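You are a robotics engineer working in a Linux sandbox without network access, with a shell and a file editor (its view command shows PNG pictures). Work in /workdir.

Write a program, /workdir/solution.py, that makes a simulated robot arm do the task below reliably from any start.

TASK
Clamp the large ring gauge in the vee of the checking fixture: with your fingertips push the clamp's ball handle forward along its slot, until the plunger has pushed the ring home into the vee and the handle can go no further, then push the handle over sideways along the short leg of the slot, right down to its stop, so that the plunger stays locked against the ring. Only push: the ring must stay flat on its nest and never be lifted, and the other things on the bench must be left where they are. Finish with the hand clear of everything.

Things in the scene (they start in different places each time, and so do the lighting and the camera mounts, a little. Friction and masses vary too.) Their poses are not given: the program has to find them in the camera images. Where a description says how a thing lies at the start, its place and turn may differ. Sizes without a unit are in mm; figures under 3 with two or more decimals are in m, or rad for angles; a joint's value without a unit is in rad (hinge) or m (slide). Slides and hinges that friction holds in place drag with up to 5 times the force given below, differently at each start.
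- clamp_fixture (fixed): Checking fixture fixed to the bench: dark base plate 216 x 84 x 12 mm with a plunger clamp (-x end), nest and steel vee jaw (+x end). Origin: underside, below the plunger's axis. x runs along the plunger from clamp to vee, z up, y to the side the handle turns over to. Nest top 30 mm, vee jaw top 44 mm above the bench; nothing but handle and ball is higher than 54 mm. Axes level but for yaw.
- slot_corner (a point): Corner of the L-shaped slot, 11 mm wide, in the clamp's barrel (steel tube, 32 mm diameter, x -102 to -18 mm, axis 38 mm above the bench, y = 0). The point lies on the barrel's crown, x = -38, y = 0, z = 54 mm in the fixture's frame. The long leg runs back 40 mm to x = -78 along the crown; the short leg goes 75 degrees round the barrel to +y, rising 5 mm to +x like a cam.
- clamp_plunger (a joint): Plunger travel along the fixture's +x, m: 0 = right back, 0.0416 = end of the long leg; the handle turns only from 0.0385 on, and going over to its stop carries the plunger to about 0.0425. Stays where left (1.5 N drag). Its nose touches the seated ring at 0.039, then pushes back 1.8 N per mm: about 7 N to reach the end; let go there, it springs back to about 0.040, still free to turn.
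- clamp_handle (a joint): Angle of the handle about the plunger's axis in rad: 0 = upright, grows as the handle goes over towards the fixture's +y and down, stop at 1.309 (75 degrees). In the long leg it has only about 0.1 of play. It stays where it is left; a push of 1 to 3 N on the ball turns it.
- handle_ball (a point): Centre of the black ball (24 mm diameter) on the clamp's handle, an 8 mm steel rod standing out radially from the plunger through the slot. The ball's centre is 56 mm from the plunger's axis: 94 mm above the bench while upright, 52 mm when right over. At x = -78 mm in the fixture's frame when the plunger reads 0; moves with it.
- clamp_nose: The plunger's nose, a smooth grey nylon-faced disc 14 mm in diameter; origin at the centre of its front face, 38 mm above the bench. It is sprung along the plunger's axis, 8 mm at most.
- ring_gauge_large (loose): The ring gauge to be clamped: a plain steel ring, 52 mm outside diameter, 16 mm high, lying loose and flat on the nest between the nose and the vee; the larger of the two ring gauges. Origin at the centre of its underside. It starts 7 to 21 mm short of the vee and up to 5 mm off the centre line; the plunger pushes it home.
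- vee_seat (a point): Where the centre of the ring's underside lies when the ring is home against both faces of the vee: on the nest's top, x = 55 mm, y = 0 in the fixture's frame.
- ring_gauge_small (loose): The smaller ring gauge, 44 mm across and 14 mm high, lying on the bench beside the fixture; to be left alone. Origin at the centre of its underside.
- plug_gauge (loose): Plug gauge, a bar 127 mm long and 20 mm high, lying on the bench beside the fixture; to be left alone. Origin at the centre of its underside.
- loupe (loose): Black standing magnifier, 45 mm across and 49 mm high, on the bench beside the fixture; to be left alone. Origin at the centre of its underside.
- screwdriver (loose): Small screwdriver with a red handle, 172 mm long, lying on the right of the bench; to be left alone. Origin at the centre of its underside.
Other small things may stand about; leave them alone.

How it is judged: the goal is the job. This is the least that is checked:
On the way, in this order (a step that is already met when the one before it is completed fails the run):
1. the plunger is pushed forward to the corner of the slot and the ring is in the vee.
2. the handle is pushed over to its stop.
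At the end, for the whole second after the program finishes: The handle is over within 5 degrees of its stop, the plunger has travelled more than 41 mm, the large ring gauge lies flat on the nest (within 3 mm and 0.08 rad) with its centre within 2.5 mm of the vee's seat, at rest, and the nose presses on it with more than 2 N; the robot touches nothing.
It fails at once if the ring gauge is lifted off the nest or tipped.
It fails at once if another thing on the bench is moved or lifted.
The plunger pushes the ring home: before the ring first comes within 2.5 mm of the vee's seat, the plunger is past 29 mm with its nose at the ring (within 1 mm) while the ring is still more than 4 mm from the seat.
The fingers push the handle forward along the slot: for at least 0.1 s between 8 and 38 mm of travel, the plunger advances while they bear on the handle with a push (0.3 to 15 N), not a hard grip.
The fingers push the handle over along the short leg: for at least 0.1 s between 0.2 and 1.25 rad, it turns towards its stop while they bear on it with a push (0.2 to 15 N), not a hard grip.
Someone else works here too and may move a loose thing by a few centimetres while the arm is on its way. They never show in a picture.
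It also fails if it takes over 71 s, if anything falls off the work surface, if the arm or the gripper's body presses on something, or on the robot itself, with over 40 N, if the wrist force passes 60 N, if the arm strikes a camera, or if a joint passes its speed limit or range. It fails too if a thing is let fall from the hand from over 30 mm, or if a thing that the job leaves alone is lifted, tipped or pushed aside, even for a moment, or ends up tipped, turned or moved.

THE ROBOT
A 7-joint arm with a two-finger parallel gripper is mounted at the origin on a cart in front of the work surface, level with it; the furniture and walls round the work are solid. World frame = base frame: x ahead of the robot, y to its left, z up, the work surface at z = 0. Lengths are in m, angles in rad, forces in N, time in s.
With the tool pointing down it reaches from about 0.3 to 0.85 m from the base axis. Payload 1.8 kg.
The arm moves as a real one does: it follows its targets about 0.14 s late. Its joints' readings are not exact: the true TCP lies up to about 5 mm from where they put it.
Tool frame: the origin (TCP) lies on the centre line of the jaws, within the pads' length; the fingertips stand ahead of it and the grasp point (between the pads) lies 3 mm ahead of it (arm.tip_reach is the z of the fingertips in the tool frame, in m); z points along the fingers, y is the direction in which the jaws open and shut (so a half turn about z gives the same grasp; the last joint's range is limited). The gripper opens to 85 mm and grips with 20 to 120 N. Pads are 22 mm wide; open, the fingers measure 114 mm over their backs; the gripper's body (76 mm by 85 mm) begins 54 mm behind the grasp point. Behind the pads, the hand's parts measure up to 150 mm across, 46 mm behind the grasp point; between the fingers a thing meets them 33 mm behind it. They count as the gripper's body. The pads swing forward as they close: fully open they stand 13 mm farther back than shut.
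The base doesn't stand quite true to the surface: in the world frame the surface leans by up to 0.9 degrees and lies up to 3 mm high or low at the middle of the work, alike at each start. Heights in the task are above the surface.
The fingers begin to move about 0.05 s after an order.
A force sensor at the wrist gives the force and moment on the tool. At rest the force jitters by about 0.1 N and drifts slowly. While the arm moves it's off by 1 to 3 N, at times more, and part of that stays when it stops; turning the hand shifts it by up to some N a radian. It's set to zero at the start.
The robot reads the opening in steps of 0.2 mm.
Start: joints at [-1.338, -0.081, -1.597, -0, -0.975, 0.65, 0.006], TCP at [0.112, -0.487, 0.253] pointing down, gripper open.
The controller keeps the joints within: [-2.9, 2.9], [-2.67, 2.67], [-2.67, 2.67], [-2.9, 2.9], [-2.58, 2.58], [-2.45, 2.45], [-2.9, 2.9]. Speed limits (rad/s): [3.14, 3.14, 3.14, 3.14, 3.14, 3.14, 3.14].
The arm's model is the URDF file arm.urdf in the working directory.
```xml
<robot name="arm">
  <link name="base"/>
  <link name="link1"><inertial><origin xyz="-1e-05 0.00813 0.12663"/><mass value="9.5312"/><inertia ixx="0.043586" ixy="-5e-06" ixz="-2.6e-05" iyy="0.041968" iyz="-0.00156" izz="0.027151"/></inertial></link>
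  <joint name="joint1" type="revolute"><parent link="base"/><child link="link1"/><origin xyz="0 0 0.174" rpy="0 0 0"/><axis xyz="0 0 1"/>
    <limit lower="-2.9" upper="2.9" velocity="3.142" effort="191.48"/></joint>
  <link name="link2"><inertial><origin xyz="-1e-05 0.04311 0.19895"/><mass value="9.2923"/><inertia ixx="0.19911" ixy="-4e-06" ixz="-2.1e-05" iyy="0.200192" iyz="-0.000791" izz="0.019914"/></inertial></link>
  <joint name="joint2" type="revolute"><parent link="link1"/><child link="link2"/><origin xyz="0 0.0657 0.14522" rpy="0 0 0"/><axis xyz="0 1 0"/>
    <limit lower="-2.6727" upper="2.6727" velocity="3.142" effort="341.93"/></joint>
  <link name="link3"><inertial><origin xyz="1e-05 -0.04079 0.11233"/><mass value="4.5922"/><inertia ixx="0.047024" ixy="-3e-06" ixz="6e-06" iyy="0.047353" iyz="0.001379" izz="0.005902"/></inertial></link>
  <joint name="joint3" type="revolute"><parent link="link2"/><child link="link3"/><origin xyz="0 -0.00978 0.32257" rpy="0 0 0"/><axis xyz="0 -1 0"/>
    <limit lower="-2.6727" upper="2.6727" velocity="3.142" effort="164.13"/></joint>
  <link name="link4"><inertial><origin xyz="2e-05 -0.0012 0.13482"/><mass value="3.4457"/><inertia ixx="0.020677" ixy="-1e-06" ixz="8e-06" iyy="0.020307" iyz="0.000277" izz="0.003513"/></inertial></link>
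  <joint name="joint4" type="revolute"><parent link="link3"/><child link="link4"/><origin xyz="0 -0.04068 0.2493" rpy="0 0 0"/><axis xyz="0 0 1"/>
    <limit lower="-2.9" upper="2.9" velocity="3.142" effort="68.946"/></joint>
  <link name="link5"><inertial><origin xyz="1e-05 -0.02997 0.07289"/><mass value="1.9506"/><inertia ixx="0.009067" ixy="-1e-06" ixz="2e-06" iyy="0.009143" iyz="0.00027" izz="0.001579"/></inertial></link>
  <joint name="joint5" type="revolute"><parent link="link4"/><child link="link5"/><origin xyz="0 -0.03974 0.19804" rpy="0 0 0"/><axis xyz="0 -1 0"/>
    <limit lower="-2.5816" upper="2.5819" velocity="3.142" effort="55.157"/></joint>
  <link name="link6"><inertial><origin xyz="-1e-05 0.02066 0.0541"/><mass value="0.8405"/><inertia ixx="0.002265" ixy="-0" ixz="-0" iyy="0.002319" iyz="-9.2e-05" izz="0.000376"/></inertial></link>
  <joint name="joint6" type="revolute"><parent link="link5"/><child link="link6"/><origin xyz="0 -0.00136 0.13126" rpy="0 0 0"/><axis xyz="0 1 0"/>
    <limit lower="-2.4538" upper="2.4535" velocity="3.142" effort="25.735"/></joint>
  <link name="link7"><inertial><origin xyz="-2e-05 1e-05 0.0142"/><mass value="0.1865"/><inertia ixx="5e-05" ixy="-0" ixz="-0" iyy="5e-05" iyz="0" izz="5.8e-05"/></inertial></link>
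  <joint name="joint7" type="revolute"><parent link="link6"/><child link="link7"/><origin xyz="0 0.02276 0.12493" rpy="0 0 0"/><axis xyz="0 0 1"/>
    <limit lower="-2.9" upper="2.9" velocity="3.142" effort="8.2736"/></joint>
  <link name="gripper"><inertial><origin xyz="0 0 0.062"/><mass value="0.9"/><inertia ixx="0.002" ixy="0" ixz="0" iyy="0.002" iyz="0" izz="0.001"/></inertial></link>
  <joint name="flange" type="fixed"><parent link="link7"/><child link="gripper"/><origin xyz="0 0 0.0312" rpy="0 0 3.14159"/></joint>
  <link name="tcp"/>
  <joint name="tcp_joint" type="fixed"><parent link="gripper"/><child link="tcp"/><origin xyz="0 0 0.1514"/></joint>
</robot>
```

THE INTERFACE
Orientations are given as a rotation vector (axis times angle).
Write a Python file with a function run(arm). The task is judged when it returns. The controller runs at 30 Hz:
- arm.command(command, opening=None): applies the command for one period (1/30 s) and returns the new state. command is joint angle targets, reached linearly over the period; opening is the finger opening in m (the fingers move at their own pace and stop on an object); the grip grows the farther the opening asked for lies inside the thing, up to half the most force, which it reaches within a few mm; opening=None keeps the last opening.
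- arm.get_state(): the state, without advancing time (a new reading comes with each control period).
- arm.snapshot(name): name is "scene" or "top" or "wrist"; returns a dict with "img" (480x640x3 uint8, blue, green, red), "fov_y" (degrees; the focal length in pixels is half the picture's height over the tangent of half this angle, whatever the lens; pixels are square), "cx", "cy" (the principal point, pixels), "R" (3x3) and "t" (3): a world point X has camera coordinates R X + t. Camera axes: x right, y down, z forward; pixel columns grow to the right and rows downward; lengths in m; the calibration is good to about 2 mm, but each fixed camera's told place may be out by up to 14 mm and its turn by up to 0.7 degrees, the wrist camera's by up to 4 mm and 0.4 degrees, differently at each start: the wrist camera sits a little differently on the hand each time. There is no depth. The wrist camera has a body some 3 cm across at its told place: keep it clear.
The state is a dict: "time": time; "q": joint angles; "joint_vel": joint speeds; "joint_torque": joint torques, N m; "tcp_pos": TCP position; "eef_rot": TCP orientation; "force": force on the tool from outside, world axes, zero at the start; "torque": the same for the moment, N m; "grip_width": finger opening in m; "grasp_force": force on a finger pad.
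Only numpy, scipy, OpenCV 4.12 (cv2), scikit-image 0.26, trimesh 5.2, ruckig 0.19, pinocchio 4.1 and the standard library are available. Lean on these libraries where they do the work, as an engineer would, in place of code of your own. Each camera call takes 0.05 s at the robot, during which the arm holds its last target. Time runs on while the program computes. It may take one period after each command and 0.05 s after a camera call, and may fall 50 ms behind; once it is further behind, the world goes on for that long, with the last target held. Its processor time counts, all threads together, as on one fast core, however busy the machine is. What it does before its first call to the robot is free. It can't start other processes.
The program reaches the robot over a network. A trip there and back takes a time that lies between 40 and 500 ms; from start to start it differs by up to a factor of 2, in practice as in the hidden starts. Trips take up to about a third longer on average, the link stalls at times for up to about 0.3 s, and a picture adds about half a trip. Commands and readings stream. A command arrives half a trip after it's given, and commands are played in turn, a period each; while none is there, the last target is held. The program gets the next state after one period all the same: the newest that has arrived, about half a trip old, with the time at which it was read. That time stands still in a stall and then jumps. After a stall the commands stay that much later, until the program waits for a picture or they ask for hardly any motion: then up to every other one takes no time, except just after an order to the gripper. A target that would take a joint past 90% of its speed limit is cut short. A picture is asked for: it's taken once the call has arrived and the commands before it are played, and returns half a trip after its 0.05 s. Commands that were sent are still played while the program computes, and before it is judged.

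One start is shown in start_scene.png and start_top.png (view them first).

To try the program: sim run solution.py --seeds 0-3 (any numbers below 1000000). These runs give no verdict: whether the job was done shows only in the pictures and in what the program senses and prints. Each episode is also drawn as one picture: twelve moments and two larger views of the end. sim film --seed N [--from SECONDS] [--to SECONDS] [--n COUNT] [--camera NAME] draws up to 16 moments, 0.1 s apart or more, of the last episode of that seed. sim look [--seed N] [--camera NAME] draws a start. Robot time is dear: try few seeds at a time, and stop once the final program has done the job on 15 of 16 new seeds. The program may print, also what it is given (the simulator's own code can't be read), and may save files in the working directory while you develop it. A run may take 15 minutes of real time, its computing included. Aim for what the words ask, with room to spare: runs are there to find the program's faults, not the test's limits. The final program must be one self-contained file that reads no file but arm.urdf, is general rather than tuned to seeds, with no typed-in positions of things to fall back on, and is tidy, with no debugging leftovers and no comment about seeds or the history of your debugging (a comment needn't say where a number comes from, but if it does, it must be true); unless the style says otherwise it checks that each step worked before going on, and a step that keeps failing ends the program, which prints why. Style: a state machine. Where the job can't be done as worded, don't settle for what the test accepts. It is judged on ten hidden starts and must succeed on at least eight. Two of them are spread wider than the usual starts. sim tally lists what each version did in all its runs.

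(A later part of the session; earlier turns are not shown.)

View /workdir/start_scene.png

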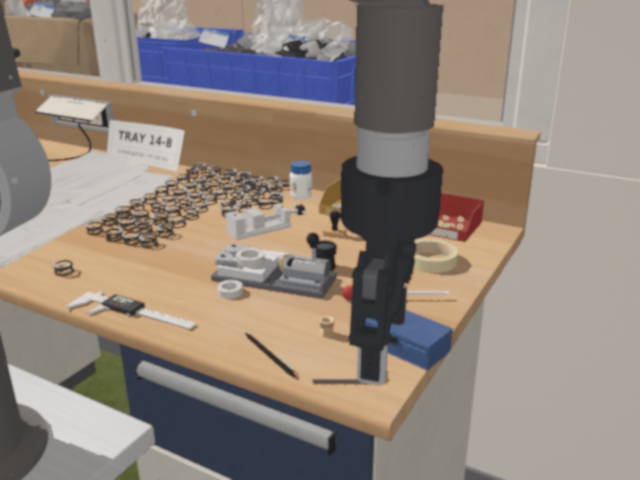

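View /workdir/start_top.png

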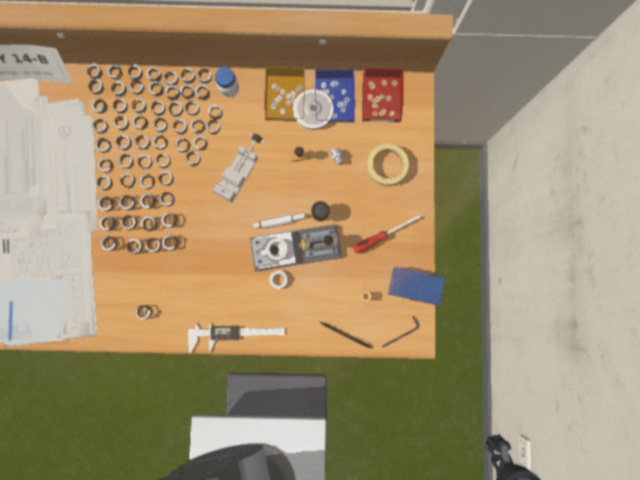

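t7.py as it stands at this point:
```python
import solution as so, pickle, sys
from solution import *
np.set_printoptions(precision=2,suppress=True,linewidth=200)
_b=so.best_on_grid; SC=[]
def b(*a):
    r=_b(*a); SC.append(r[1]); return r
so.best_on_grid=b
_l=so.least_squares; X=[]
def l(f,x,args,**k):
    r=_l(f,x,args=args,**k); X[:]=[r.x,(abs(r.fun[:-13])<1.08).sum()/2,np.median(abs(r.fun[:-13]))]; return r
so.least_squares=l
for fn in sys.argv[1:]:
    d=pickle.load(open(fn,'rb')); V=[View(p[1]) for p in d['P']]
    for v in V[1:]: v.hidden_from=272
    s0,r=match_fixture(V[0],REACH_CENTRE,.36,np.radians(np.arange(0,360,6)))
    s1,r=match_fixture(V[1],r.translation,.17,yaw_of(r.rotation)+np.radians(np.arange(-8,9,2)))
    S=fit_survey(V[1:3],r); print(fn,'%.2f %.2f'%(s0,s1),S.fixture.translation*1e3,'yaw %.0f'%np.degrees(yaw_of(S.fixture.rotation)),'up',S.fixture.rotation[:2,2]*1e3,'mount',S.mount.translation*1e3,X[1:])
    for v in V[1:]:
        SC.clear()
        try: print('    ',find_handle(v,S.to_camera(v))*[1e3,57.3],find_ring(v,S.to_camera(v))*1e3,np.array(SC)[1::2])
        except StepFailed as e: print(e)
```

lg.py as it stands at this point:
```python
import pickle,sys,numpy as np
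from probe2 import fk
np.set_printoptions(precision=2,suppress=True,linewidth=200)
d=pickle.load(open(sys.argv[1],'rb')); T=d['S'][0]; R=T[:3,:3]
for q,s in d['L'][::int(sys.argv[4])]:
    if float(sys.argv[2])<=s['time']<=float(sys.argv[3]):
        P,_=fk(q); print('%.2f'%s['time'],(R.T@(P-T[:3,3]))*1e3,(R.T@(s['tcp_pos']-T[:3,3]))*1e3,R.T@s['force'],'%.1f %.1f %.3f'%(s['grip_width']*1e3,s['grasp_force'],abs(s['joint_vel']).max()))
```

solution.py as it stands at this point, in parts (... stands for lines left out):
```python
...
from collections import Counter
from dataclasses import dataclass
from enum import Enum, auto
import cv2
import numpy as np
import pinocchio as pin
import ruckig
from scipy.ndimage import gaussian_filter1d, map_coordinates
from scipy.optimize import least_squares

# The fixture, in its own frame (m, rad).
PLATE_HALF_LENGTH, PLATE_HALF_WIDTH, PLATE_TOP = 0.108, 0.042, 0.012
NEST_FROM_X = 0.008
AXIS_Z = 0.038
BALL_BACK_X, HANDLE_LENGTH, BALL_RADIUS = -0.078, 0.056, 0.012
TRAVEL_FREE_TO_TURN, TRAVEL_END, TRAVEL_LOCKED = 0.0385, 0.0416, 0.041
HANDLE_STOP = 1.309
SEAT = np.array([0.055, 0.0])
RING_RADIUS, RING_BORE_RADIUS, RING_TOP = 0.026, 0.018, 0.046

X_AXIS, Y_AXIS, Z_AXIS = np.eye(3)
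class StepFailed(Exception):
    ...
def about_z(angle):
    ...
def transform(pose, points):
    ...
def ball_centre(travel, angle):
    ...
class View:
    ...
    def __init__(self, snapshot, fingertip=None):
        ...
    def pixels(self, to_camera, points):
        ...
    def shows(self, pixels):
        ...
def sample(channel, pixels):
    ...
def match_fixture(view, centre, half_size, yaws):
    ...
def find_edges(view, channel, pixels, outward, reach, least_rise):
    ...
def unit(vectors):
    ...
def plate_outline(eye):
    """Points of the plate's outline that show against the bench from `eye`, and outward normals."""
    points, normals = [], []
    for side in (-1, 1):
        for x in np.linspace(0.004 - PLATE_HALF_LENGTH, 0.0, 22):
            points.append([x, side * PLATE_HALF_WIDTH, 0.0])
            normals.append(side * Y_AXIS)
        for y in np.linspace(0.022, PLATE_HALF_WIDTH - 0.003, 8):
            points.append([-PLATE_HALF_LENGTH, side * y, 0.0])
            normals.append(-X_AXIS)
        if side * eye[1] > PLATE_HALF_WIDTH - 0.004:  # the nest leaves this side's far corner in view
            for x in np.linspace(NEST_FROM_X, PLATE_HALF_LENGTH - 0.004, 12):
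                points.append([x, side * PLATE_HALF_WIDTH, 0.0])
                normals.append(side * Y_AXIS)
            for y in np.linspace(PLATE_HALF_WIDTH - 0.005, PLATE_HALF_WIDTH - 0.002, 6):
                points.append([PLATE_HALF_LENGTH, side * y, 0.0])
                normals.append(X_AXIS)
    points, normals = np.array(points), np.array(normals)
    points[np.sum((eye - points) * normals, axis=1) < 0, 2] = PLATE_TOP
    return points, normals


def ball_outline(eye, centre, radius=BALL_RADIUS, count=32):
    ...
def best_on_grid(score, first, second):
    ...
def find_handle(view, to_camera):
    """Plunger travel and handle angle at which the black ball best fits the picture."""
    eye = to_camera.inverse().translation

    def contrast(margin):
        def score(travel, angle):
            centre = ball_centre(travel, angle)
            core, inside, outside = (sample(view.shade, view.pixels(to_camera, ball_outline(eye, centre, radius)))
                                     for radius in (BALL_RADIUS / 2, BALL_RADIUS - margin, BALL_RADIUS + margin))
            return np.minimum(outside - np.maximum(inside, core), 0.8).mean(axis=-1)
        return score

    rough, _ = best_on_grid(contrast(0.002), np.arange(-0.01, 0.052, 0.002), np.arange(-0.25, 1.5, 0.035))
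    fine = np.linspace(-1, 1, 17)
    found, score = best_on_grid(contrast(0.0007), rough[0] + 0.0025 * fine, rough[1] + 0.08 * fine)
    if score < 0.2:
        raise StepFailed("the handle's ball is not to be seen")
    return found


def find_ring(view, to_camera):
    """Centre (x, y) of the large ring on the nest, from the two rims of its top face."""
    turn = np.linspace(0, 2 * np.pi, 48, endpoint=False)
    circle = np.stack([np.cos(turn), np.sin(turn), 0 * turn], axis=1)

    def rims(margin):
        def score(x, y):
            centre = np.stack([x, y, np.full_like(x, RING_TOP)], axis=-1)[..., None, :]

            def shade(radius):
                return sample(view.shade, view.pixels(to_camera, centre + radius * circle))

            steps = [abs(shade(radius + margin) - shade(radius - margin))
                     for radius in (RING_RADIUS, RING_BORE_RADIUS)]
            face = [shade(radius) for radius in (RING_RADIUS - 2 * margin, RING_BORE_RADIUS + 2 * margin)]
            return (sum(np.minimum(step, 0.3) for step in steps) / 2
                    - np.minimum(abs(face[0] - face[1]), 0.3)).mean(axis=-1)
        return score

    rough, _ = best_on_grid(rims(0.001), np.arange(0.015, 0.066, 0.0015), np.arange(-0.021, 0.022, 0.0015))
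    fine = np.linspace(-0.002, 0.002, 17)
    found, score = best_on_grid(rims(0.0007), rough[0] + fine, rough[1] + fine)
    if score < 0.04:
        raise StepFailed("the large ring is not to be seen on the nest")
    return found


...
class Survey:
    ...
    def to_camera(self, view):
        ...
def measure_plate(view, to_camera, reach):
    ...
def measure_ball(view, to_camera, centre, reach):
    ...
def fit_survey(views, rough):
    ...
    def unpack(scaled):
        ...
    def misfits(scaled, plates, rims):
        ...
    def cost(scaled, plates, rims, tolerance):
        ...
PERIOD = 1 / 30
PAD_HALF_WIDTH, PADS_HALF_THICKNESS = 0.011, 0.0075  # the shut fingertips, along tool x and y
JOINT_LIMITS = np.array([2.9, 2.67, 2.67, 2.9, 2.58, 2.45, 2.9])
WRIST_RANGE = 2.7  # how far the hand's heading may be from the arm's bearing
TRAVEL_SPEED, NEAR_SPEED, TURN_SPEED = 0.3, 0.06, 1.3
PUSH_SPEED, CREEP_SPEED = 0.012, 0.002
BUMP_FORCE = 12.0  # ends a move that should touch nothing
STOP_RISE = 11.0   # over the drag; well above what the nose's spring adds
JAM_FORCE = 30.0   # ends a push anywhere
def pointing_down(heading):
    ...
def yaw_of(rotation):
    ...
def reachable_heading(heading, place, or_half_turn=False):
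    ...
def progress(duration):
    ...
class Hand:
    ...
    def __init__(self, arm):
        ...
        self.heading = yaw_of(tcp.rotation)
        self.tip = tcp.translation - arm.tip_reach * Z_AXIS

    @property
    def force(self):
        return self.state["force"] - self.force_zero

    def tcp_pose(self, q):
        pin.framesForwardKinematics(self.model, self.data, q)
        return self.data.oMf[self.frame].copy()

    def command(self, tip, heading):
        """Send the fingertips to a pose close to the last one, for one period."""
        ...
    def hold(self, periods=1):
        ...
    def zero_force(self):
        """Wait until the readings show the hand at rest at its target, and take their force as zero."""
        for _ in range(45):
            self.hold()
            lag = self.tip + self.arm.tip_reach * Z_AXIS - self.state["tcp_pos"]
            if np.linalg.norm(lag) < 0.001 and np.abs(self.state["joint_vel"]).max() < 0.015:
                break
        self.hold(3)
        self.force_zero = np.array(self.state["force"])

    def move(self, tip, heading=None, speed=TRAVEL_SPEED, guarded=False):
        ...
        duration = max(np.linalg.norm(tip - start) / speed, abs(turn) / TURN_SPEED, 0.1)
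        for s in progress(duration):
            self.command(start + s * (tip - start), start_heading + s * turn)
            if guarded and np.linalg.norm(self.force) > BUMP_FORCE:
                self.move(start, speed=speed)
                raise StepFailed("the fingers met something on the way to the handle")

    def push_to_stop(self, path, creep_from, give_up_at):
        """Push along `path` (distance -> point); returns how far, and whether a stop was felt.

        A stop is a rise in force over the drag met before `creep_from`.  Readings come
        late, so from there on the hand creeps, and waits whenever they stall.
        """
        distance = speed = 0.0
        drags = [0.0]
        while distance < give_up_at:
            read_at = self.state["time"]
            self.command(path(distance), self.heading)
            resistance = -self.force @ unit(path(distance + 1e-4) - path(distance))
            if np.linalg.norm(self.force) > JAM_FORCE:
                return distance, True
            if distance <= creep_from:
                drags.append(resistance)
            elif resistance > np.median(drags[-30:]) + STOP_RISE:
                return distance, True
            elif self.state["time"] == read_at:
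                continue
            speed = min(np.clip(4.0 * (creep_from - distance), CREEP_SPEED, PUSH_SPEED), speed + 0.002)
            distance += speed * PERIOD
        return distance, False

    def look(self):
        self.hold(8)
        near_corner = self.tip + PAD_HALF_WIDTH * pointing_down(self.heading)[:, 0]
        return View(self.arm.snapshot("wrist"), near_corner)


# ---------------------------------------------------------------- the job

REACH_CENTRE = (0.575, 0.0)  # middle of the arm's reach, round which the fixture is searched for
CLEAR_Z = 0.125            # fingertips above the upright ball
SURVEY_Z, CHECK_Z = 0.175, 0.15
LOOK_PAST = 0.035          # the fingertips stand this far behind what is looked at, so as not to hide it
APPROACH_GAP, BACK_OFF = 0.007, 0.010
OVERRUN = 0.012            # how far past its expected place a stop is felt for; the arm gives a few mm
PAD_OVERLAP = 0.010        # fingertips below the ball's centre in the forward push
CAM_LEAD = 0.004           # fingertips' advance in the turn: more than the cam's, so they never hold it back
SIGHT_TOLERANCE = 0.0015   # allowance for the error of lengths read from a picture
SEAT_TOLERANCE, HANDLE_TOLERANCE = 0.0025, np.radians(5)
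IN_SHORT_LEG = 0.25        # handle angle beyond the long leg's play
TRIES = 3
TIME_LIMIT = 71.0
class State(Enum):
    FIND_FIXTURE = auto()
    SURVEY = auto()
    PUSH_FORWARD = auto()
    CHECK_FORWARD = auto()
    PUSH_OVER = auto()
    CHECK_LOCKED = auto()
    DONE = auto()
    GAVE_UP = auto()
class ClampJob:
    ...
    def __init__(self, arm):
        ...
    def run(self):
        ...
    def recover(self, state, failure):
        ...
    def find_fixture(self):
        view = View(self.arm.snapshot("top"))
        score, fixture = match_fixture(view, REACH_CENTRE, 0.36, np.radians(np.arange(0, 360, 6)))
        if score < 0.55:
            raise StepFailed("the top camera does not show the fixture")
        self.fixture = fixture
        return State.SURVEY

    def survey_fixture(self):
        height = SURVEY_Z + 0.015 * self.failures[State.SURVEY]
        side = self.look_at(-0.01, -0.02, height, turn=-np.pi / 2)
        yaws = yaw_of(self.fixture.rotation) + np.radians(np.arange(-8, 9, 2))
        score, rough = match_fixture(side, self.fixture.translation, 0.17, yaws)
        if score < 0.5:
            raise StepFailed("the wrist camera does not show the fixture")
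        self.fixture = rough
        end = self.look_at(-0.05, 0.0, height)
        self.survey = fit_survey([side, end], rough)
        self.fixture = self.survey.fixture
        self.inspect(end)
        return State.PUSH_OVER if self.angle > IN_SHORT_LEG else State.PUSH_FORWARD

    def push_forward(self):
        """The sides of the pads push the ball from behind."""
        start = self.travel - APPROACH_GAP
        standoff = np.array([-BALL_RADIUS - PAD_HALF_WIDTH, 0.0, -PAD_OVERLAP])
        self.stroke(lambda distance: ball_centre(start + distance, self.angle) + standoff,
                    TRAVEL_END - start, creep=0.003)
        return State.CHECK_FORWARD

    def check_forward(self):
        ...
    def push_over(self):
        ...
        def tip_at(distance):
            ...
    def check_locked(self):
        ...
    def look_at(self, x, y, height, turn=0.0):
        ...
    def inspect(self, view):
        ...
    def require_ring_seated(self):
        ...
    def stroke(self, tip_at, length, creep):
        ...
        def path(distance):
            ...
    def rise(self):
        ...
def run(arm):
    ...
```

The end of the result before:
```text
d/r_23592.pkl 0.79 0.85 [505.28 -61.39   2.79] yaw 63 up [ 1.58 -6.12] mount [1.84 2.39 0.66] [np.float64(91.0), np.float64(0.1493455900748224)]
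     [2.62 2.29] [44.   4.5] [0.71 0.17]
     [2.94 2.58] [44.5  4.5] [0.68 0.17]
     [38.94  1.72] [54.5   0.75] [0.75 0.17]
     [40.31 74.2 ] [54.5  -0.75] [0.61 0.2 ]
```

```bash
cd /workdir; cat > hook.py <<'E'

_pf=ClampJob.push_forward
def pf(self):
    start=self.travel+APPROACH_GAP
    self.stroke(lambda d: ball_centre(start-d,self.angle)+np.array([.023,0,-.01]), start, creep=.003)
    print('right back:'); self.inspect(self.look_at(-0.05,0,SURVEY_Z))
    return _pf(self)
ClampJob.push_forward=pf
E
cat solution.py hook.py wrap.py > dev_zero.py; sim run dev_zero.py --seeds 1; cat solution.py wrap.py > dev.py; sim run dev.py --seeds 2-4
```

```text
seed 1: ran (54.62 s, 0.61 s of it while the program computed)
  peaks (forces smoothed over 0.04 s; joint_speed as a share of its limit): {'wrist_N': 21.8, 'joint_speed': 0.44}
  printed:
    Plunger at 7.4 mm, handle at 4.3 degrees, ring 17.8 mm from its seat.
    right back:
    Plunger at -2.3 mm, handle at 4.9 degrees, ring 17.5 mm from its seat.
    Plunger at 40.3 mm, handle at 3.7 degrees, ring 0.9 mm from its seat.
    Plunger at 40.3 mm, handle at 73.6 degrees, ring 1.1 mm from its seat.
    Done: the ring is clamped in the vee.
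    d/r_21967.pkl
seed 1 drawn, picture: /workdir/pics/film_5_1.png
1 run
seed 2: ran (37.88 s, 0.45 s of it while the program computed)
  peaks (forces smoothed over 0.04 s; joint_speed as a share of its limit): {'wrist_N': 17.02, 'joint_speed': 0.45}
  printed:
    Plunger at 0.6 mm, handle at 5.2 degrees, ring 13.1 mm from its seat.
    Plunger at 39.7 mm, handle at 3.7 degrees, ring 1.3 mm from its seat.
    Plunger at 40.0 mm, handle at 74.2 degrees, ring 0.4 mm from its seat.
    Done: the ring is clamped in the vee.
    d/r_9724.pkl
seed 3: ran (40.4 s, 0.44 s of it while the program computed)
  peaks (forces smoothed over 0.04 s; joint_speed as a share of its limit): {'wrist_N': 19.75, 'joint_speed': 0.43}
  printed:
    Plunger at 6.3 mm, handle at 3.2 degrees, ring 21.2 mm from its seat.
    Plunger at 40.0 mm, handle at 2.9 degrees, ring 1.3 mm from its seat.
    Plunger at 40.4 mm, handle at 73.3 degrees, ring 1.2 mm from its seat.
    Done: the ring is clamped in the vee.
    d/r_15521.pkl
seed 4: ran (38.6 s, 0.56 s of it while the program computed)
  peaks (forces smoothed over 0.04 s; joint_speed as a share of its limit): {'wrist_N': 17.89, 'joint_speed': 0.45}
  printed:
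    Plunger at 2.3 mm, handle at 2.6 degrees, ring 13.3 mm from its seat.
    Plunger at 39.7 mm, handle at 2.3 degrees, ring 0.5 mm from its seat.
    Plunger at 41.1 mm, handle at 74.2 degrees, ring 1.0 mm from its seat.
    Done: the ring is clamped in the vee.
    d/r_54878.pkl
seed 2 drawn, picture: /workdir/pics/film_8_2.png
seed 3 drawn, picture: /workdir/pics/film_8_3.png
seed 4 drawn, picture: /workdir/pics/film_8_4.png
3 run
```

```bash
cd /workdir; python t7.py d/r_21967.pkl d/r_9724.pkl d/r_15521.pkl d/r_54878.pkl; python lg.py d/r_21967.pkl 9 30 6 | cut -c1-110
```

View /workdir/pics/film_8_3.png

```text
d/r_21967.pkl 0.81 0.74 [529.52 -20.04   3.39] yaw 116 up [  2.12 -10.26] mount [-1.89  1.65  0.45] [np.float64(98.0), np.float64(0.1543231865267655)]
     [7.38 4.3 ] [36.75 -0.5 ] [0.57 0.12]
     [7.38 4.3 ] [37.25 -0.25] [0.71 0.08]
     [-2.31  4.87] [37.5 -0.5] [0.71 0.11]
     [40.31  3.72] [54.25  0.5 ] [0.74 0.15]
     [40.31 73.63] [54.25 -0.75] [0.49 0.22]
d/r_9724.pkl 0.83 0.79 [500.56 -48.16   1.59] yaw 67 up [-5.04 -8.27] mount [2.16 2.73 0.75] [np.float64(93.5), np.float64(0.2539600394229308)]
     [0.62 5.16] [41.5   2.75] [0.8  0.16]
     [0.62 5.16] [42.25  3.  ] [0.74 0.16]
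     [39.69  3.72] [55.25  1.25] [0.7  0.17]
     [40.  74.2] [54.75 -0.25] [0.54 0.22]
d/r_15521.pkl 0.81 0.77 [558.29 -94.9    3.99] yaw 95 up [ -3.41 -10.48] mount [0.75 0.13 0.04] [np.float64(96.5), np.float64(0.1771610921463746)]
     [6.31 3.15] [34.   -0.75] [0.61 0.07]
     [6.31 3.15] [33.75  0.  ] [0.74 0.08]
     [40.    2.87] [53.75  0.25] [0.73 0.12]
     [40.44 73.34] [54.   -0.75] [0.43 0.19]
d/r_54878.pkl 0.76 0.83 [506.81  -1.73  -0.59] yaw 66 up [-5.81 -9.29] mount [ 0.56 -0.71 -0.2 ] [np.float64(98.5), np.float64(0.17455484438308183)]
     [2.31 2.29] [41.   -1.25] [0.6  0.14]
     [2.31 2.58] [41.75 -1.  ] [0.69 0.14]
     [39.69  2.29] [54.5  0. ] [0.72 0.17]
     [41.06 74.2 ] [54.75 -1.  ] [0.51 0.19]
9.12 [-40.4    4.14 105.84] [-40.69   4.07 106.2 ] [ 8.41  2.53 -0.05] 0.0 0.0 0.001
9.32 [-41.8    4.14 105.84] [-40.66   4.12 106.1 ] [8.34 2.5  0.03] 0.0 0.0 0.001
9.52 [-44.2    4.14 105.84] [-40.45   4.04 105.79] [8.28 2.3  0.14] 0.0 0.0 0.012
9.72 [-46.6    4.14 105.84] [-40.41   4.22 104.04] [8.2  2.16 0.12] 0.0 0.0 0.022
9.92 [-49.     4.14 105.84] [-43.06   4.91 103.36] [ 8.5   2.73 -0.28] 0.0 0.0 0.040
10.12 [-50.6    4.14 105.84] [-47.07   4.16 105.27] [8.15 2.37 0.03] 0.0 0.0 0.024
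10.32 [-51.28   4.14 105.84] [-47.98   4.28 105.37] [12.28  1.13  0.7 ] 0.0 2.1 0.014
10.52 [-51.68   4.14 105.84] [-48.28   4.32 105.41] [15.1   0.54  1.4 ] 0.0 3.5 0.009
10.72 [-52.08   4.14 105.84] [-48.55   4.31 105.41] [15.41  0.74  1.35] 0.0 3.6 0.005
10.93 [-52.48   4.14 105.84] [-48.96   4.31 105.42] [15.31  0.56  1.48] 0.0 3.6 0.005
11.12 [-52.88   4.14 105.84] [-49.34   4.31 105.42] [15.37  0.54  1.41] 0.0 3.6 0.004
11.32 [-53.28   4.14 105.84] [-49.75   4.32 105.41] [15.25  0.51  1.35] 0.0 3.6 0.004
11.52 [-53.68   4.14 105.84] [-50.13   4.31 105.43] [15.18  0.58  1.5 ] 0.0 3.6 0.004
11.72 [-54.08   4.14 105.84] [-50.55   4.32 105.42] [15.24  0.75  1.49] 0.0 3.6 0.005
11.93 [-54.48   4.14 105.84] [-50.95   4.31 105.43] [15.25  0.72  1.47] 0.0 3.6 0.005
12.12 [-54.88   4.14 105.84] [-51.33   4.31 105.42] [15.25  0.72  1.5 ] 0.0 3.6 0.005
12.32 [-55.28   4.14 105.84] [-51.73   4.31 105.43] [15.3   0.78  1.56] 0.0 3.6 0.004
12.51 [-55.68   4.14 105.84] [-52.12   4.32 105.42] [15.38  0.81  1.8 ] 0.0 3.6 0.006
12.72 [-56.08   4.14 105.84] [-52.55   4.32 105.42] [15.47  0.88  1.68] 0.0 3.6 0.004
12.92 [-56.48   4.14 105.84] [-52.93   4.32 105.43] [15.55  0.87  1.94] 0.0 3.6 0.004
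13.12 [-56.88   4.14 105.84] [-53.33   4.32 105.43] [15.46  0.69  1.78] 0.0 3.6 0.005
13.32 [-57.28   4.14 105.84] [-53.74   4.33 105.42] [15.5   0.65  1.69] 0.0 3.6 0.003
13.52 [-57.68   4.14 105.84] [-54.13   4.32 105.43] [15.68  0.7   1.94] 0.0 3.6 0.005
13.72 [-58.08   4.14 105.84] [-54.52   4.33 105.43] [15.5   1.03  1.64] 0.0 3.6 0.003
13.92 [-58.48   4.14 105.84] [-54.92   4.32 105.43] [15.69  0.7   1.71] 0.0 3.6 0.003
14.12 [-58.88   4.14 105.84] [-55.32   4.32 105.44] [15.46  0.7   1.62] 0.0 3.6 0.005
14.32 [-59.28   4.14 105.84] [-55.71   4.32 105.44] [15.58  0.9   1.66] 0.0 3.6 0.004
14.52 [-59.68   4.14 105.84] [-56.12   4.33 105.43] [15.72  0.88  1.65] 0.0 3.6 0.004
14.72 [-60.08   4.14 105.84] [-56.54   4.32 105.45] [15.63  0.8   1.68] 0.0 3.6 0.003
14.93 [-60.48   4.14 105.84] [-56.93   4.32 105.44] [15.55  0.87  1.8 ] 0.0 3.6 0.004
15.12 [-60.88   4.14 105.84] [-57.31   4.33 105.43] [15.66  1.03  1.8 ] 0.0 3.6 0.006
15.32 [-61.28   4.14 105.84] [-57.73   4.32 105.44] [15.45  0.8   1.71] 0.0 3.6 0.004
15.53 [-61.68   4.14 105.84] [-57.97   4.33 105.44] [15.99  0.72  1.93] 0.0 3.8 0.004
15.72 [-62.08   4.14 105.84] [-58.06   4.35 105.45] [16.71  0.36  2.11] 0.0 4.2 0.004
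15.93 [-62.48   4.14 105.84] [-58.1    4.35 105.45] [17.37  0.61  2.35] 0.0 4.4 0.005
16.12 [-62.88   4.14 105.84] [-58.16   4.36 105.45] [17.91  0.63  2.89] 0.0 4.7 0.004
16.32 [-63.28   4.14 105.84] [-58.23   4.36 105.47] [18.44  0.36  3.26] 0.0 5.1 0.005
16.52 [-63.68   4.14 105.84] [-58.29   4.45 105.46] [19.04  0.63  3.49] 0.0 5.3 0.004
16.73 [-63.81   4.14 105.84] [-58.34   4.55 105.46] [19.79  0.61  4.05] 0.0 5.7 0.005
16.93 [-62.37   4.14 105.84] [-58.4    4.65 105.45] [20.24  0.61  4.29] 0.0 5.9 0.003
17.12 [-58.88   4.14 105.84] [-58.4    4.65 105.45] [20.31  0.6   4.35] 0.0 5.9 0.003
17.32 [-55.39   4.14 105.84] [-58.39   4.64 105.45] [20.13  0.51  4.29] 0.0 5.9 0.024
17.52 [-53.94   4.14 105.84] [-57.83   4.48 105.54] [13.57  2.07 -0.35] 0.0 2.7 0.028
17.73 [-53.87   4.14 106.21] [-57.2    3.12 105.86] [ 9.24  2.31 -0.31] 0.0 0.2 0.055
17.93 [-53.79   4.12 114.63] [-55.68   2.61 106.51] [8.43 2.34 0.05] 0.0 0.0 0.016
18.12 [-53.61   4.07 132.64] [-54.37   3.5  107.99] [ 8.    2.25 -0.05] 0.0 0.0 0.044
18.32 [-53.48   4.04 145.3 ] [-52.04   6.55 118.82] [ 8.58  2.38 -0.37] 0.0 0.0 0.121
18.52 [-53.48   4.03 147.03] [-53.67   3.61 139.26] [8.59 2.48 0.82] 0.0 0.0 0.084
18.73 [-59.46   3.25 156.65] [-53.56   3.94 146.26] [8.01 2.38 0.07] 0.0 0.0 0.018
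18.92 [-76.29   1.05 183.71] [-53.28   4.32 148.06] [ 8.16  2.71 -0.59] 0.0 0.0 0.083
19.12 [-84.63  -0.04 197.12] [-65.54   0.32 171.16] [ 7.71  2.91 -0.56] 0.0 0.0 0.342
19.32 [-84.77  -0.06 197.35] [-81.03  -1.69 193.87] [7.48 2.11 0.77] 0.0 0.0 0.199
19.84 [-84.89  -0.04 197.12] [-84.57   0.12 197.2 ] [ 8.09  2.61 -0.06] 0.0 0.0 0.002
20.05 [-91.64   1.23 183.71] [-84.71   0.1  197.28] [ 8.26  2.61 -0.11] 0.0 0.0 0.002
20.25 [-105.24    3.79  156.65] [-85.97   1.16 195.18] [8.84 2.33 0.48] 0.0 0.0 0.069
20.44 [-110.07    4.69  147.03] [-98.13   0.95 175.7 ] [ 8.42  1.25 -0.38] 0.0 0.0 0.197
20.64 [-110.09    4.7   147.  ] [-107.4     5.81  149.8 ] [ 8.22  2.8  -0.79] 0.0 0.0 0.081
20.85 [-110.09    4.7   147.  ] [-110.31    4.39  147.89] [8.13 2.46 0.14] 0.0 0.0 0.008
21.05 [-110.09    4.7   146.56] [-110.22    4.46  147.63] [8.27 2.39 0.12] 0.0 0.0 0.005
21.24 [-110.09    4.7   141.2 ] [-110.13    4.61  147.24] [ 8.03  2.2  -0.02] 0.0 0.0 0.004
21.45 [-110.09    4.7   130.3 ] [-110.49    4.21  145.65] [8.12 2.37 0.43] 0.0 0.0 0.032
21.65 [-110.09    4.7   118.6 ] [-110.23    4.69  136.78] [8.41 2.21 0.19] 0.0 0.0 0.062
21.84 [-110.09    4.7   109.05] [-110.16    4.95  125.55] [8.33 2.37 0.4 ] 0.0 0.0 0.068
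22.04 [-110.09    4.7   105.85] [-110.23    5.02  114.31] [ 8.09  2.14 -0.14] 0.0 0.0 0.057
22.25 [-110.09    4.7   105.8 ] [-110.25    5.11  107.08] [ 8.14  2.07 -0.06] 0.0 0.0 0.023
22.44 [-110.09    4.7   105.8 ] [-110.51    4.81  106.13] [8.17 2.21 0.19] 0.0 0.0 0.008
22.64 [-108.69    4.7   105.8 ] [-110.5     4.82  106.06] [8.32 2.5  0.25] 0.0 0.0 0.003
22.85 [-106.29    4.7   105.8 ] [-110.3     5.07  105.68] [8.18 2.26 0.13] 0.0 0.0 0.014
23.05 [-103.89    4.7   105.8 ] [-108.78    5.87  103.69] [ 8.59  2.36 -0.12] 0.0 0.0 0.026
23.24 [-101.49    4.7   105.8 ] [-106.22    4.76  104.23] [8.1  2.27 0.11] 0.0 0.0 0.040
23.45 [-99.09   4.7  105.8 ] [-103.47    4.21  105.66] [8.53 2.32 0.09] 0.0 0.0 0.024
23.65 [-96.69   4.7  105.8 ] [-102.52    4.2   105.87] [ 3.17  3.61 -2.16] 0.0 2.6 0.022
23.84 [-94.29   4.7  105.8 ] [-101.05    4.17  105.93] [ 0.72  3.86 -3.03] 0.0 3.6 0.022
24.05 [-91.89   4.7  105.8 ] [-98.57   4.18 105.91] [ 1.06  3.88 -3.21] 0.0 3.6 0.021
24.25 [-89.49   4.7  105.8 ] [-96.16   4.18 105.9 ] [ 0.96  3.72 -2.88] 0.0 3.6 0.020
24.45 [-87.09   4.7  105.8 ] [-93.73   4.18 105.89] [ 1.02  3.81 -3.05] 0.0 3.6 0.022
24.65 [-84.69   4.7  105.8 ] [-91.32   4.18 105.89] [ 1.25  3.49 -3.52] 0.0 3.6 0.021
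24.85 [-82.29   4.7  105.8 ] [-88.91   4.16 105.89] [ 0.71  3.53 -3.27] 0.0 3.6 0.020
25.05 [-79.89   4.7  105.8 ] [-86.48   4.17 105.87] [ 0.94  3.67 -3.62] 0.0 3.6 0.020
25.25 [-77.49   4.7  105.8 ] [-84.08   4.16 105.88] [ 1.06  3.43 -3.53] 0.0 3.6 0.022
25.44 [-75.09   4.7  105.8 ] [-81.76   4.16 105.86] [ 0.93  3.67 -3.65] 0.0 3.6 0.022
25.64 [-72.69   4.7  105.8 ] [-79.39   4.15 105.85] [ 0.5   3.56 -3.94] 0.0 3.7 0.020
25.84 [-70.29   4.7  105.8 ] [-77.01   4.15 105.85] [ 0.79  3.27 -4.11] 0.0 3.7 0.019
26.05 [-67.89   4.7  105.8 ] [-74.5    4.14 105.85] [ 0.39  3.22 -4.05] 0.0 3.7 0.020
26.25 [-65.49   4.7  105.8 ] [-72.09   4.13 105.85] [ 0.58  3.28 -4.49] 0.0 3.7 0.020
26.44 [-63.6   4.7 105.8] [-69.77   4.14 105.83] [ 0.66  3.51 -4.46] 0.0 3.7 0.020
26.65 [-62.78   4.7  105.8 ] [-67.33   4.14 105.82] [ 0.7   3.51 -4.2 ] 0.0 3.7 0.015
26.84 [-62.36   4.7  105.8 ] [-65.94   4.13 105.81] [ 0.82  3.6  -4.4 ] 0.0 3.7 0.009
27.05 [-61.96   4.7  105.8 ] [-65.29   4.13 105.81] [ 0.89  3.44 -4.31] 0.0 3.7 0.005
27.24 [-61.56   4.7  105.8 ] [-64.9    4.13 105.81] [ 0.83  3.36 -4.49] 0.0 3.7 0.004
27.44 [-61.16   4.7  105.8 ] [-64.5    4.13 105.81] [ 0.95  3.4  -4.52] 0.0 3.7 0.004
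27.65 [-60.76   4.7  105.8 ] [-64.08   4.13 105.81] [ 0.73  3.47 -4.8 ] 0.0 3.7 0.006
27.85 [-60.36   4.7  105.8 ] [-63.68   4.12 105.81] [ 1.    3.39 -4.57] 0.0 3.7 0.004
28.04 [-59.96   4.7  105.8 ] [-63.3    4.14 105.81] [ 0.85  3.27 -4.6 ] 0.0 3.7 0.004
28.24 [-59.56   4.7  105.8 ] [-62.89   4.14 105.8 ] [ 0.76  3.29 -4.64] 0.0 3.7 0.004
28.45 [-59.16   4.7  105.8 ] [-62.48   4.13 105.8 ] [ 0.64  3.29 -4.59] 0.0 3.7 0.005
28.64 [-58.76   4.7  105.8 ] [-62.15   4.12 105.81] [ 0.23  3.32 -4.79] 0.0 3.8 0.004
28.84 [-58.36   4.7  105.8 ] [-61.87   4.12 105.81] [ 0.12  3.48 -4.82] 0.0 3.9 0.004
29.05 [-57.96   4.7  105.8 ] [-61.61   4.11 105.82] [-0.22  3.38 -5.08] 0.0 4.1 0.004
29.24 [-57.56   4.7  105.8 ] [-61.36   4.1  105.84] [-0.28  3.43 -5.18] 0.0 4.3 0.004
29.44 [-57.16   4.7  105.8 ] [-61.1    4.11 105.83] [-0.77  3.74 -5.24] 0.0 4.5 0.003
29.65 [-56.76   4.7  105.8 ] [-60.83   4.1  105.83] [-1.15  3.88 -5.35] 0.0 4.7 0.004
29.84 [-56.36   4.7  105.8 ] [-60.59   4.09 105.85] [-1.69  4.11 -5.34] 0.0 4.8 0.003
```

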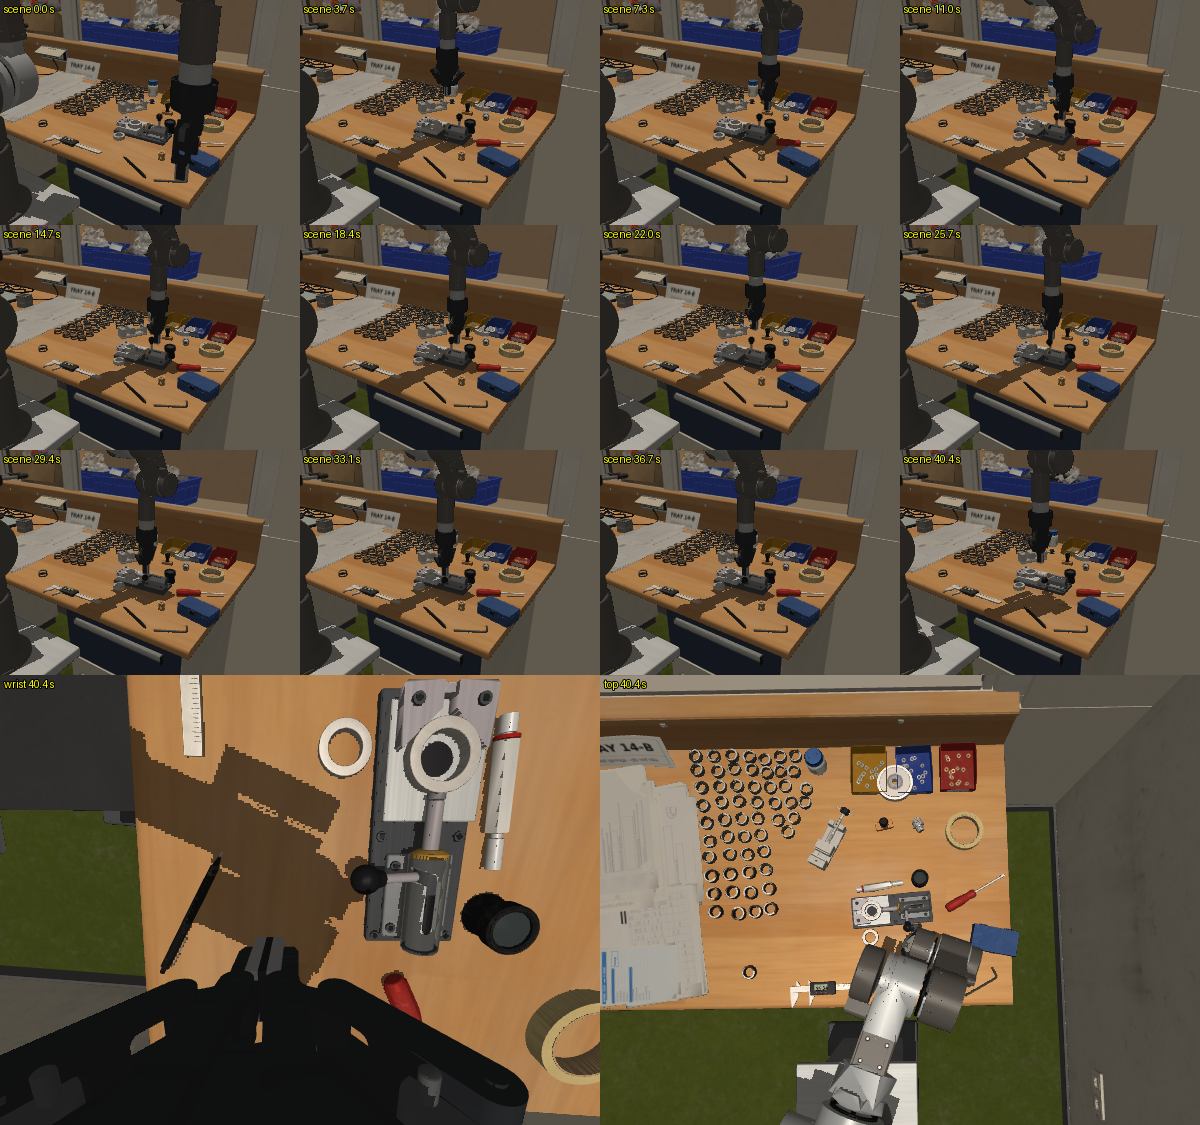

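```bash
cd /workdir; cat > t8.py <<'E'
from solution import *
import pickle,glob
np.set_printoptions(precision=3,suppress=True,linewidth=200)
rows=[]
turn = np.linspace(0, 2 * np.pi, 48, endpoint=False); circle = np.stack([np.cos(turn), np.sin(turn), 0 * turn], axis=1)
x,y=np.meshgrid(np.arange(0.015, 0.066, 0.001), np.arange(-0.021, 0.022, 0.001))
for fn in sorted(glob.glob('d/r_*.pkl')):
    d=pickle.load(open(fn,'rb')); S=Survey(pin.SE3(d['S'][0]),pin.SE3(d['S'][1])); V=[View(p[1]) for p in d['P']]; r=[]
    for v in V[1:3]+V[-2:]:
        T=S.to_camera(v); G=np.dstack([*np.meshgrid(np.arange(0,.1,.0004),np.arange(.04,-.04,-.0004)),np.full((200,250),.046)])
        r.append(cv2.remap(v.image,v.pixels(T,G).astype(np.float32),None,cv2.INTER_LINEAR).astype(np.uint8))
        c=np.stack([x,y,0*x+RING_TOP],-1)[...,None,:]; sh=lambda R:sample(v.shade,v.pixels(T,c+R*circle)); m=.001
        st=[abs(sh(R+m)-sh(R-m)) for R in (.026,.018)]; f=abs(sh(.024)-sh(.020)); o=[]
        for cap in (.3,.1,.05):
            s=((np.minimum(st[0],cap)+np.minimum(st[1],cap))/2-np.minimum(f,cap)).mean(-1)/cap
            i=s.argmax(); far=np.hypot(x-x.flat[i],y-y.flat[i])>.004; o.append('(%2.0f %2.0f) %.2f/%.2f'%(x.flat[i]*1e3,y.flat[i]*1e3,s.max(),s[far].max()))
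        print(fn,*o,sep='   ')
    rows.append(np.hstack(r))
cv2.imwrite('m.png',np.vstack(rows[:8]))
E
python t8.py
```

View /workdir/m.png

```text
d/r_15521.pkl   (34 -1) 0.30/0.14   (34 -1) 0.45/0.17   (33 -1) 0.39/0.16
d/r_15521.pkl   (33  0) 0.34/0.14   (33  0) 0.41/0.14   (33  0) 0.35/0.15
d/r_15521.pkl   (54  1) 0.38/0.14   (53  0) 0.49/0.09   (53  0) 0.47/0.09
d/r_15521.pkl   (54 -2) 0.65/0.06   (54 -2) 0.66/0.07   (54  0) 0.61/0.10
d/r_21967.pkl   (37 -1) 0.43/0.08   (37 -1) 0.52/0.10   (37 -1) 0.45/0.13
d/r_21967.pkl   (38  0) 0.34/0.09   (38 -1) 0.44/0.10   (37 -1) 0.38/0.13
d/r_21967.pkl   (54  1) 0.53/0.13   (54  0) 0.62/0.11   (54  0) 0.52/0.10
d/r_21967.pkl   (54 -1) 0.74/0.07   (54  0) 0.79/0.10   (54  0) 0.75/0.09
d/r_23592.pkl   (45  5) 0.59/0.09   (45  4) 0.61/0.10   (45  4) 0.47/0.08
d/r_23592.pkl   (45  5) 0.57/0.13   (46  4) 0.59/0.09   (45  5) 0.42/0.08
d/r_23592.pkl   (55  1) 0.60/0.12   (56  1) 0.65/0.13   (56  1) 0.46/0.13
d/r_23592.pkl   (55 -2) 0.71/0.09   (55 -2) 0.75/0.08   (55 -2) 0.57/0.09
d/r_54878.pkl   (42 -1) 0.51/0.14   (42 -1) 0.62/0.16   (41 -2) 0.53/0.16
d/r_54878.pkl   (42 -1) 0.50/0.13   (42 -2) 0.61/0.12   (42 -1) 0.66/0.13
d/r_54878.pkl   (55 -1) 0.59/0.12   (55 -1) 0.68/0.17   (54  0) 0.66/0.15
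d/r_54878.pkl   (54 -1) 0.68/0.05   (54 -1) 0.76/0.11   (54 -1) 0.78/0.11
d/r_9724.pkl   (42  3) 0.56/0.16   (42  3) 0.50/0.12   (42  3) 0.40/0.10
d/r_9724.pkl   (42  4) 0.56/0.13   (42  4) 0.53/0.10   (43  3) 0.45/0.10
d/r_9724.pkl   (56  1) 0.60/0.17   (56  1) 0.57/0.13   (56  1) 0.41/0.11
d/r_9724.pkl   (54  0) 0.75/0.09   (54 -1) 0.72/0.13   (54 -1) 0.57/0.11
```

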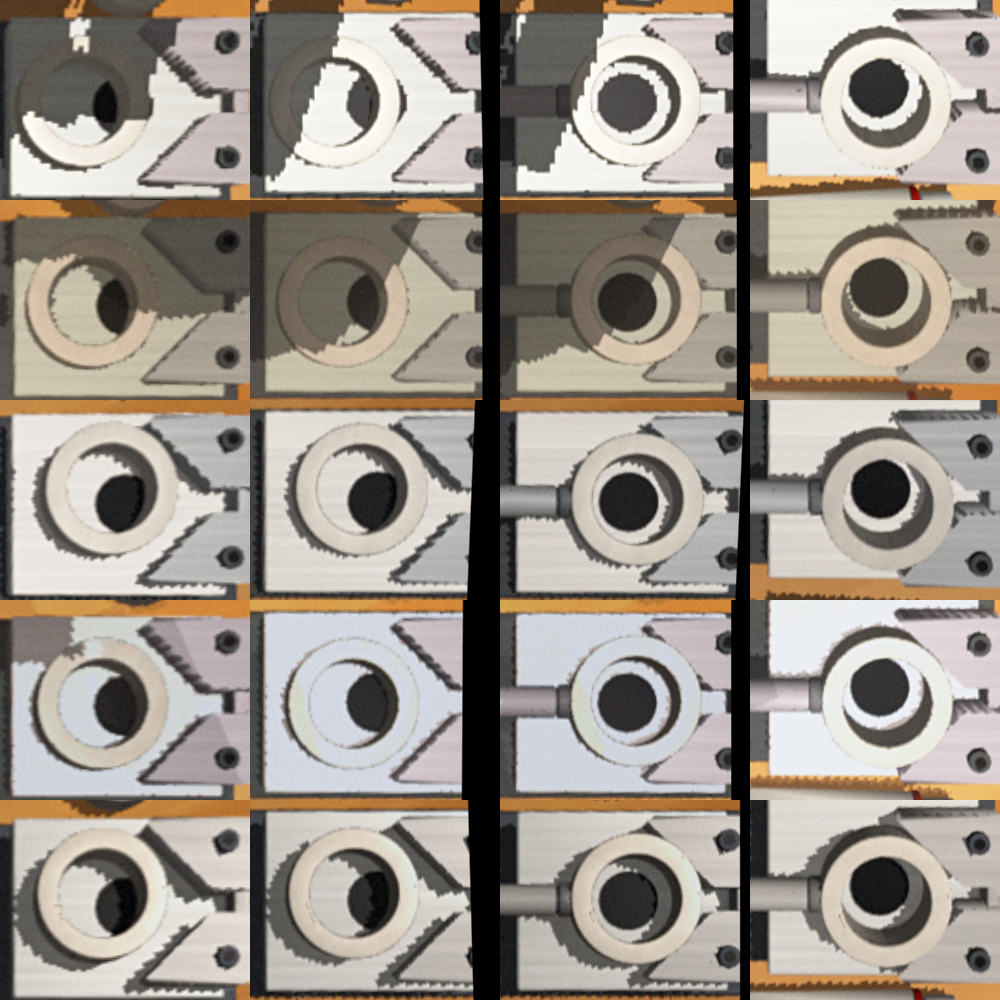

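```bash
cd /workdir; python - <<'E'
s=open('solution.py').read()
def rep(a,b):
    global s
    assert s.count(a)==1,(a,s.count(a)); s=s.replace(a,b)
rep("NEST_FROM_X = 0.008\n","PLATE_MIDDLE_X = 0.0015\nNEST_FROM_X = 0.008\n")
rep("    points, normals = np.array(points), np.array(normals)\n","    points, normals = np.array(points) + PLATE_MIDDLE_X * X_AXIS, np.array(normals)\n")
rep("""            steps = [abs(shade(radius + margin) - shade(radius - margin))
                     for radius in (RING_RADIUS, RING_BORE_RADIUS)]
            face = [shade(radius) for radius in (RING_RADIUS - 2 * margin, RING_BORE_RADIUS + 2 * margin)]
            return (sum(np.minimum(step, 0.3) for step in steps) / 2
                    - np.minimum(abs(face[0] - face[1]), 0.3)).mean(axis=-1)
""","""            def change(inner, outer):  # capped, so that faint rims count as much as shadows
                return np.minimum(abs(shade(outer) - shade(inner)) / 0.1, 1.0).mean(axis=-1)

            at_rims = sum(change(radius - margin, radius + margin) for radius in (RING_RADIUS, RING_BORE_RADIUS))
            return at_rims / 2 - change(RING_BORE_RADIUS + 2 * margin, RING_RADIUS - 2 * margin)
""")
rep("np.arange(0.015, 0.066, 0.0015), np.arange(-0.021, 0.022, 0.0015))","np.arange(0.015, 0.066, 0.001), np.arange(-0.021, 0.022, 0.001))")
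rep("if score < 0.04:","if score < 0.2:")
rep("if score < 0.5:\n","if score < 0.4:\n")
rep("if score < 0.55:\n","if score < 0.5:\n")
rep("""    def tcp_pose(self, q):""","""    @property
    def lag(self):
        \"\"\"From the latest reading of the fingertips to their target.\"\"\"
        return self.tip + self.arm.tip_reach * Z_AXIS - self.state["tcp_pos"]

    def tcp_pose(self, q):""")
rep("""            lag = self.tip + self.arm.tip_reach * Z_AXIS - self.state["tcp_pos"]
            if np.linalg.norm(lag)""","""            if np.linalg.norm(self.lag)""")
a=s.index("    def push_to_stop"); b=s.index("    def look(self)")
s=s[:a]+'''    def push_to_stop(self, path, creep_from, give_up_at):
        """Push along `path` (distance -> point); returns how far the fingertips got and if they met a stop.

        A stop is a rise in force over the drag met before `creep_from`.  Readings come
        late, so from there on the hand creeps, and waits whenever they stall.  The arm
        gives under load, so the target runs some way ahead of the fingertips.
        """
        target = speed = 0.0
        drags = [0.0]
        while True:
            read_at = self.state["time"]
            self.command(path(target), self.heading)
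            ahead = unit(path(target + 1e-4) - path(target))
            reached, resistance = target - self.lag @ ahead, -self.force @ ahead
            if np.linalg.norm(self.force) > JAM_FORCE:
                return reached, True
            if target <= creep_from:
                drags.append(resistance)
            elif resistance > np.median(drags[-30:]) + STOP_RISE:
                return reached, True
            elif reached > give_up_at:
                return reached, False
            elif self.state["time"] == read_at:
                continue
            speed = min(np.clip(4.0 * (creep_from - target), CREEP_SPEED, PUSH_SPEED), speed + 0.002)
            target += speed * PERIOD

'''+s[b:]
rep("APPROACH_GAP, BACK_OFF = 0.007, 0.010\nOVERRUN = 0.012            # how far past its expected place a stop is felt for; the arm gives a few mm\n",
    "GAP = 0.007                # between fingertips and ball before and after a push\nOVERRUN = 0.010            # how far past its expected place a stop is felt for\n")
s=s.replace("APPROACH_GAP","GAP").replace("BACK_OFF","GAP")
rep("TRAVEL_END - start, creep=0.003","TRAVEL_END - start, creep=0.002")
open('solution.py','w').write(s)
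E
python t7.py d/r_*.pkl; cat solution.py wrap.py > dev.py; sim run dev.py --seeds 5-8
```

```text
d/r_15521.pkl 0.81 0.77 [558.41 -96.41   3.98] yaw 95 up [ -3.46 -10.49] mount [0.72 0.12 0.03] [np.float64(96.5), np.float64(0.1727810305987807)]
     [7.69 3.15] [34.75 -0.25] [0.61 0.37]
     [8.   3.15] [35.  0.] [0.73 0.25]
     [41.69  2.87] [55.    0.25] [0.73 0.5 ]
     [41.69 73.63] [55.5  -0.75] [0.44 0.69]
d/r_21967.pkl 0.81 0.74 [530.18 -21.38   3.4 ] yaw 116 up [  2.08 -10.68] mount [-1.87  1.64  0.45] [np.float64(98.0), np.float64(0.127229686679007)]
     [8.94 4.3 ] [38.25 -0.5 ] [0.57 0.53]
     [8.94 4.3 ] [38.5  -0.25] [0.71 0.31]
     [-0.94  4.87] [38.75 -1.  ] [0.71 0.32]
     [41.69  3.72] [55.75  0.25] [0.75 0.53]
     [42.   73.63] [55.75 -0.5 ] [0.49 0.77]
d/r_23592.pkl 0.79 0.85 [504.58 -62.71   2.77] yaw 63 up [ 1.64 -5.78] mount [1.77 2.4  0.66] [np.float64(91.0), np.float64(0.13038099913684417)]
     [4.31 2.29] [45.5  4.5] [0.71 0.58]
     [4.31 2.58] [46.   4.5] [0.68 0.54]
     [40.62  1.72] [56.25  0.5 ] [0.75 0.53]
     [41.69 74.2 ] [56.25 -0.5 ] [0.61 0.71]
d/r_54878.pkl 0.76 0.83 [506.23  -3.08  -0.5 ] yaw 66 up [-5.59 -9.33] mount [ 0.54 -0.7  -0.19] [np.float64(98.5), np.float64(0.14914504828633246)]
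     [3.69 2.58] [42.5  -1.25] [0.6  0.54]
     [4.   2.58] [43.25 -1.25] [0.7  0.48]
     [41.25  2.29] [56.  0.] [0.72 0.6 ]
     [42.44 73.92] [56.25 -0.75] [0.51 0.7 ]
d/r_9724.pkl 0.83 0.79 [499.94 -49.53   1.7 ] yaw 67 up [-4.87 -7.98] mount [2.19 2.74 0.75] [np.float64(93.5), np.float64(0.22677852631108653)]
     [2.31 5.16] [43.    2.75] [0.79 0.42]
     [2.   5.16] [43.75  3.  ] [0.74 0.46]
     [41.06  3.72] [56.75  1.25] [0.7  0.49]
     [41.38 74.2 ] [56.25  0.  ] [0.54 0.73]
seed 5: ran (38.18 s, 0.56 s of it while the program computed)
  peaks (forces smoothed over 0.04 s; joint_speed as a share of its limit): {'wrist_N': 18.67, 'joint_speed': 0.45}
  printed:
    Plunger at 5.7 mm, handle at 4.3 degrees, ring 19.5 mm from its seat.
    Plunger at 41.4 mm, handle at 4.3 degrees, ring 1.3 mm from its seat.
    Plunger at 41.7 mm, handle at 73.9 degrees, ring 0.9 mm from its seat.
    Done: the ring is clamped in the vee.
    d/r_68667.pkl
seed 6: ran (42.4 s, 0.57 s of it while the program computed)
  peaks (forces smoothed over 0.04 s; joint_speed as a share of its limit): {'wrist_N': 19.82, 'joint_speed': 0.44}
  printed:
    Plunger at 6.9 mm, handle at 2.6 degrees, ring 6.9 mm from its seat.
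    Plunger at 41.7 mm, handle at 1.7 degrees, ring 0.8 mm from its seat.
    Plunger at 42.4 mm, handle at 72.8 degrees, ring 1.6 mm from its seat.
    Done: the ring is clamped in the vee.
    d/r_14124.pkl
seed 7: ran (41.61 s, 0.65 s of it while the program computed)
  peaks (forces smoothed over 0.04 s; joint_speed as a share of its limit): {'wrist_N': 18.44, 'joint_speed': 0.44}
  printed:
    Plunger at -0.6 mm, handle at 2.9 degrees, ring 16.6 mm from its seat.
    Plunger at 41.7 mm, handle at 2.9 degrees, ring 0.8 mm from its seat.
    Plunger at 43.1 mm, handle at 73.9 degrees, ring 1.8 mm from its seat.
    Done: the ring is clamped in the vee.
    d/r_10839.pkl
seed 8: ran (40.52 s, 0.63 s of it while the program computed)
  peaks (forces smoothed over 0.04 s; joint_speed as a share of its limit): {'wrist_N': 18.1, 'joint_speed': 0.44}
  printed:
    Plunger at -0.1 mm, handle at 1.7 degrees, ring 8.1 mm from its seat.
    Plunger at 41.7 mm, handle at 3.4 degrees, ring 1.6 mm from its seat.
    Plunger at 41.7 mm, handle at 73.9 degrees, ring 1.1 mm from its seat.
    Done: the ring is clamped in the vee.
    d/r_29652.pkl
seed 5 drawn, picture: /workdir/pics/film_12_5.png
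seed 6 drawn, picture: /workdir/pics/film_12_6.png
seed 7 drawn, picture: /workdir/pics/film_12_7.png
seed 8 drawn, picture: /workdir/pics/film_12_8.png
4 run
```

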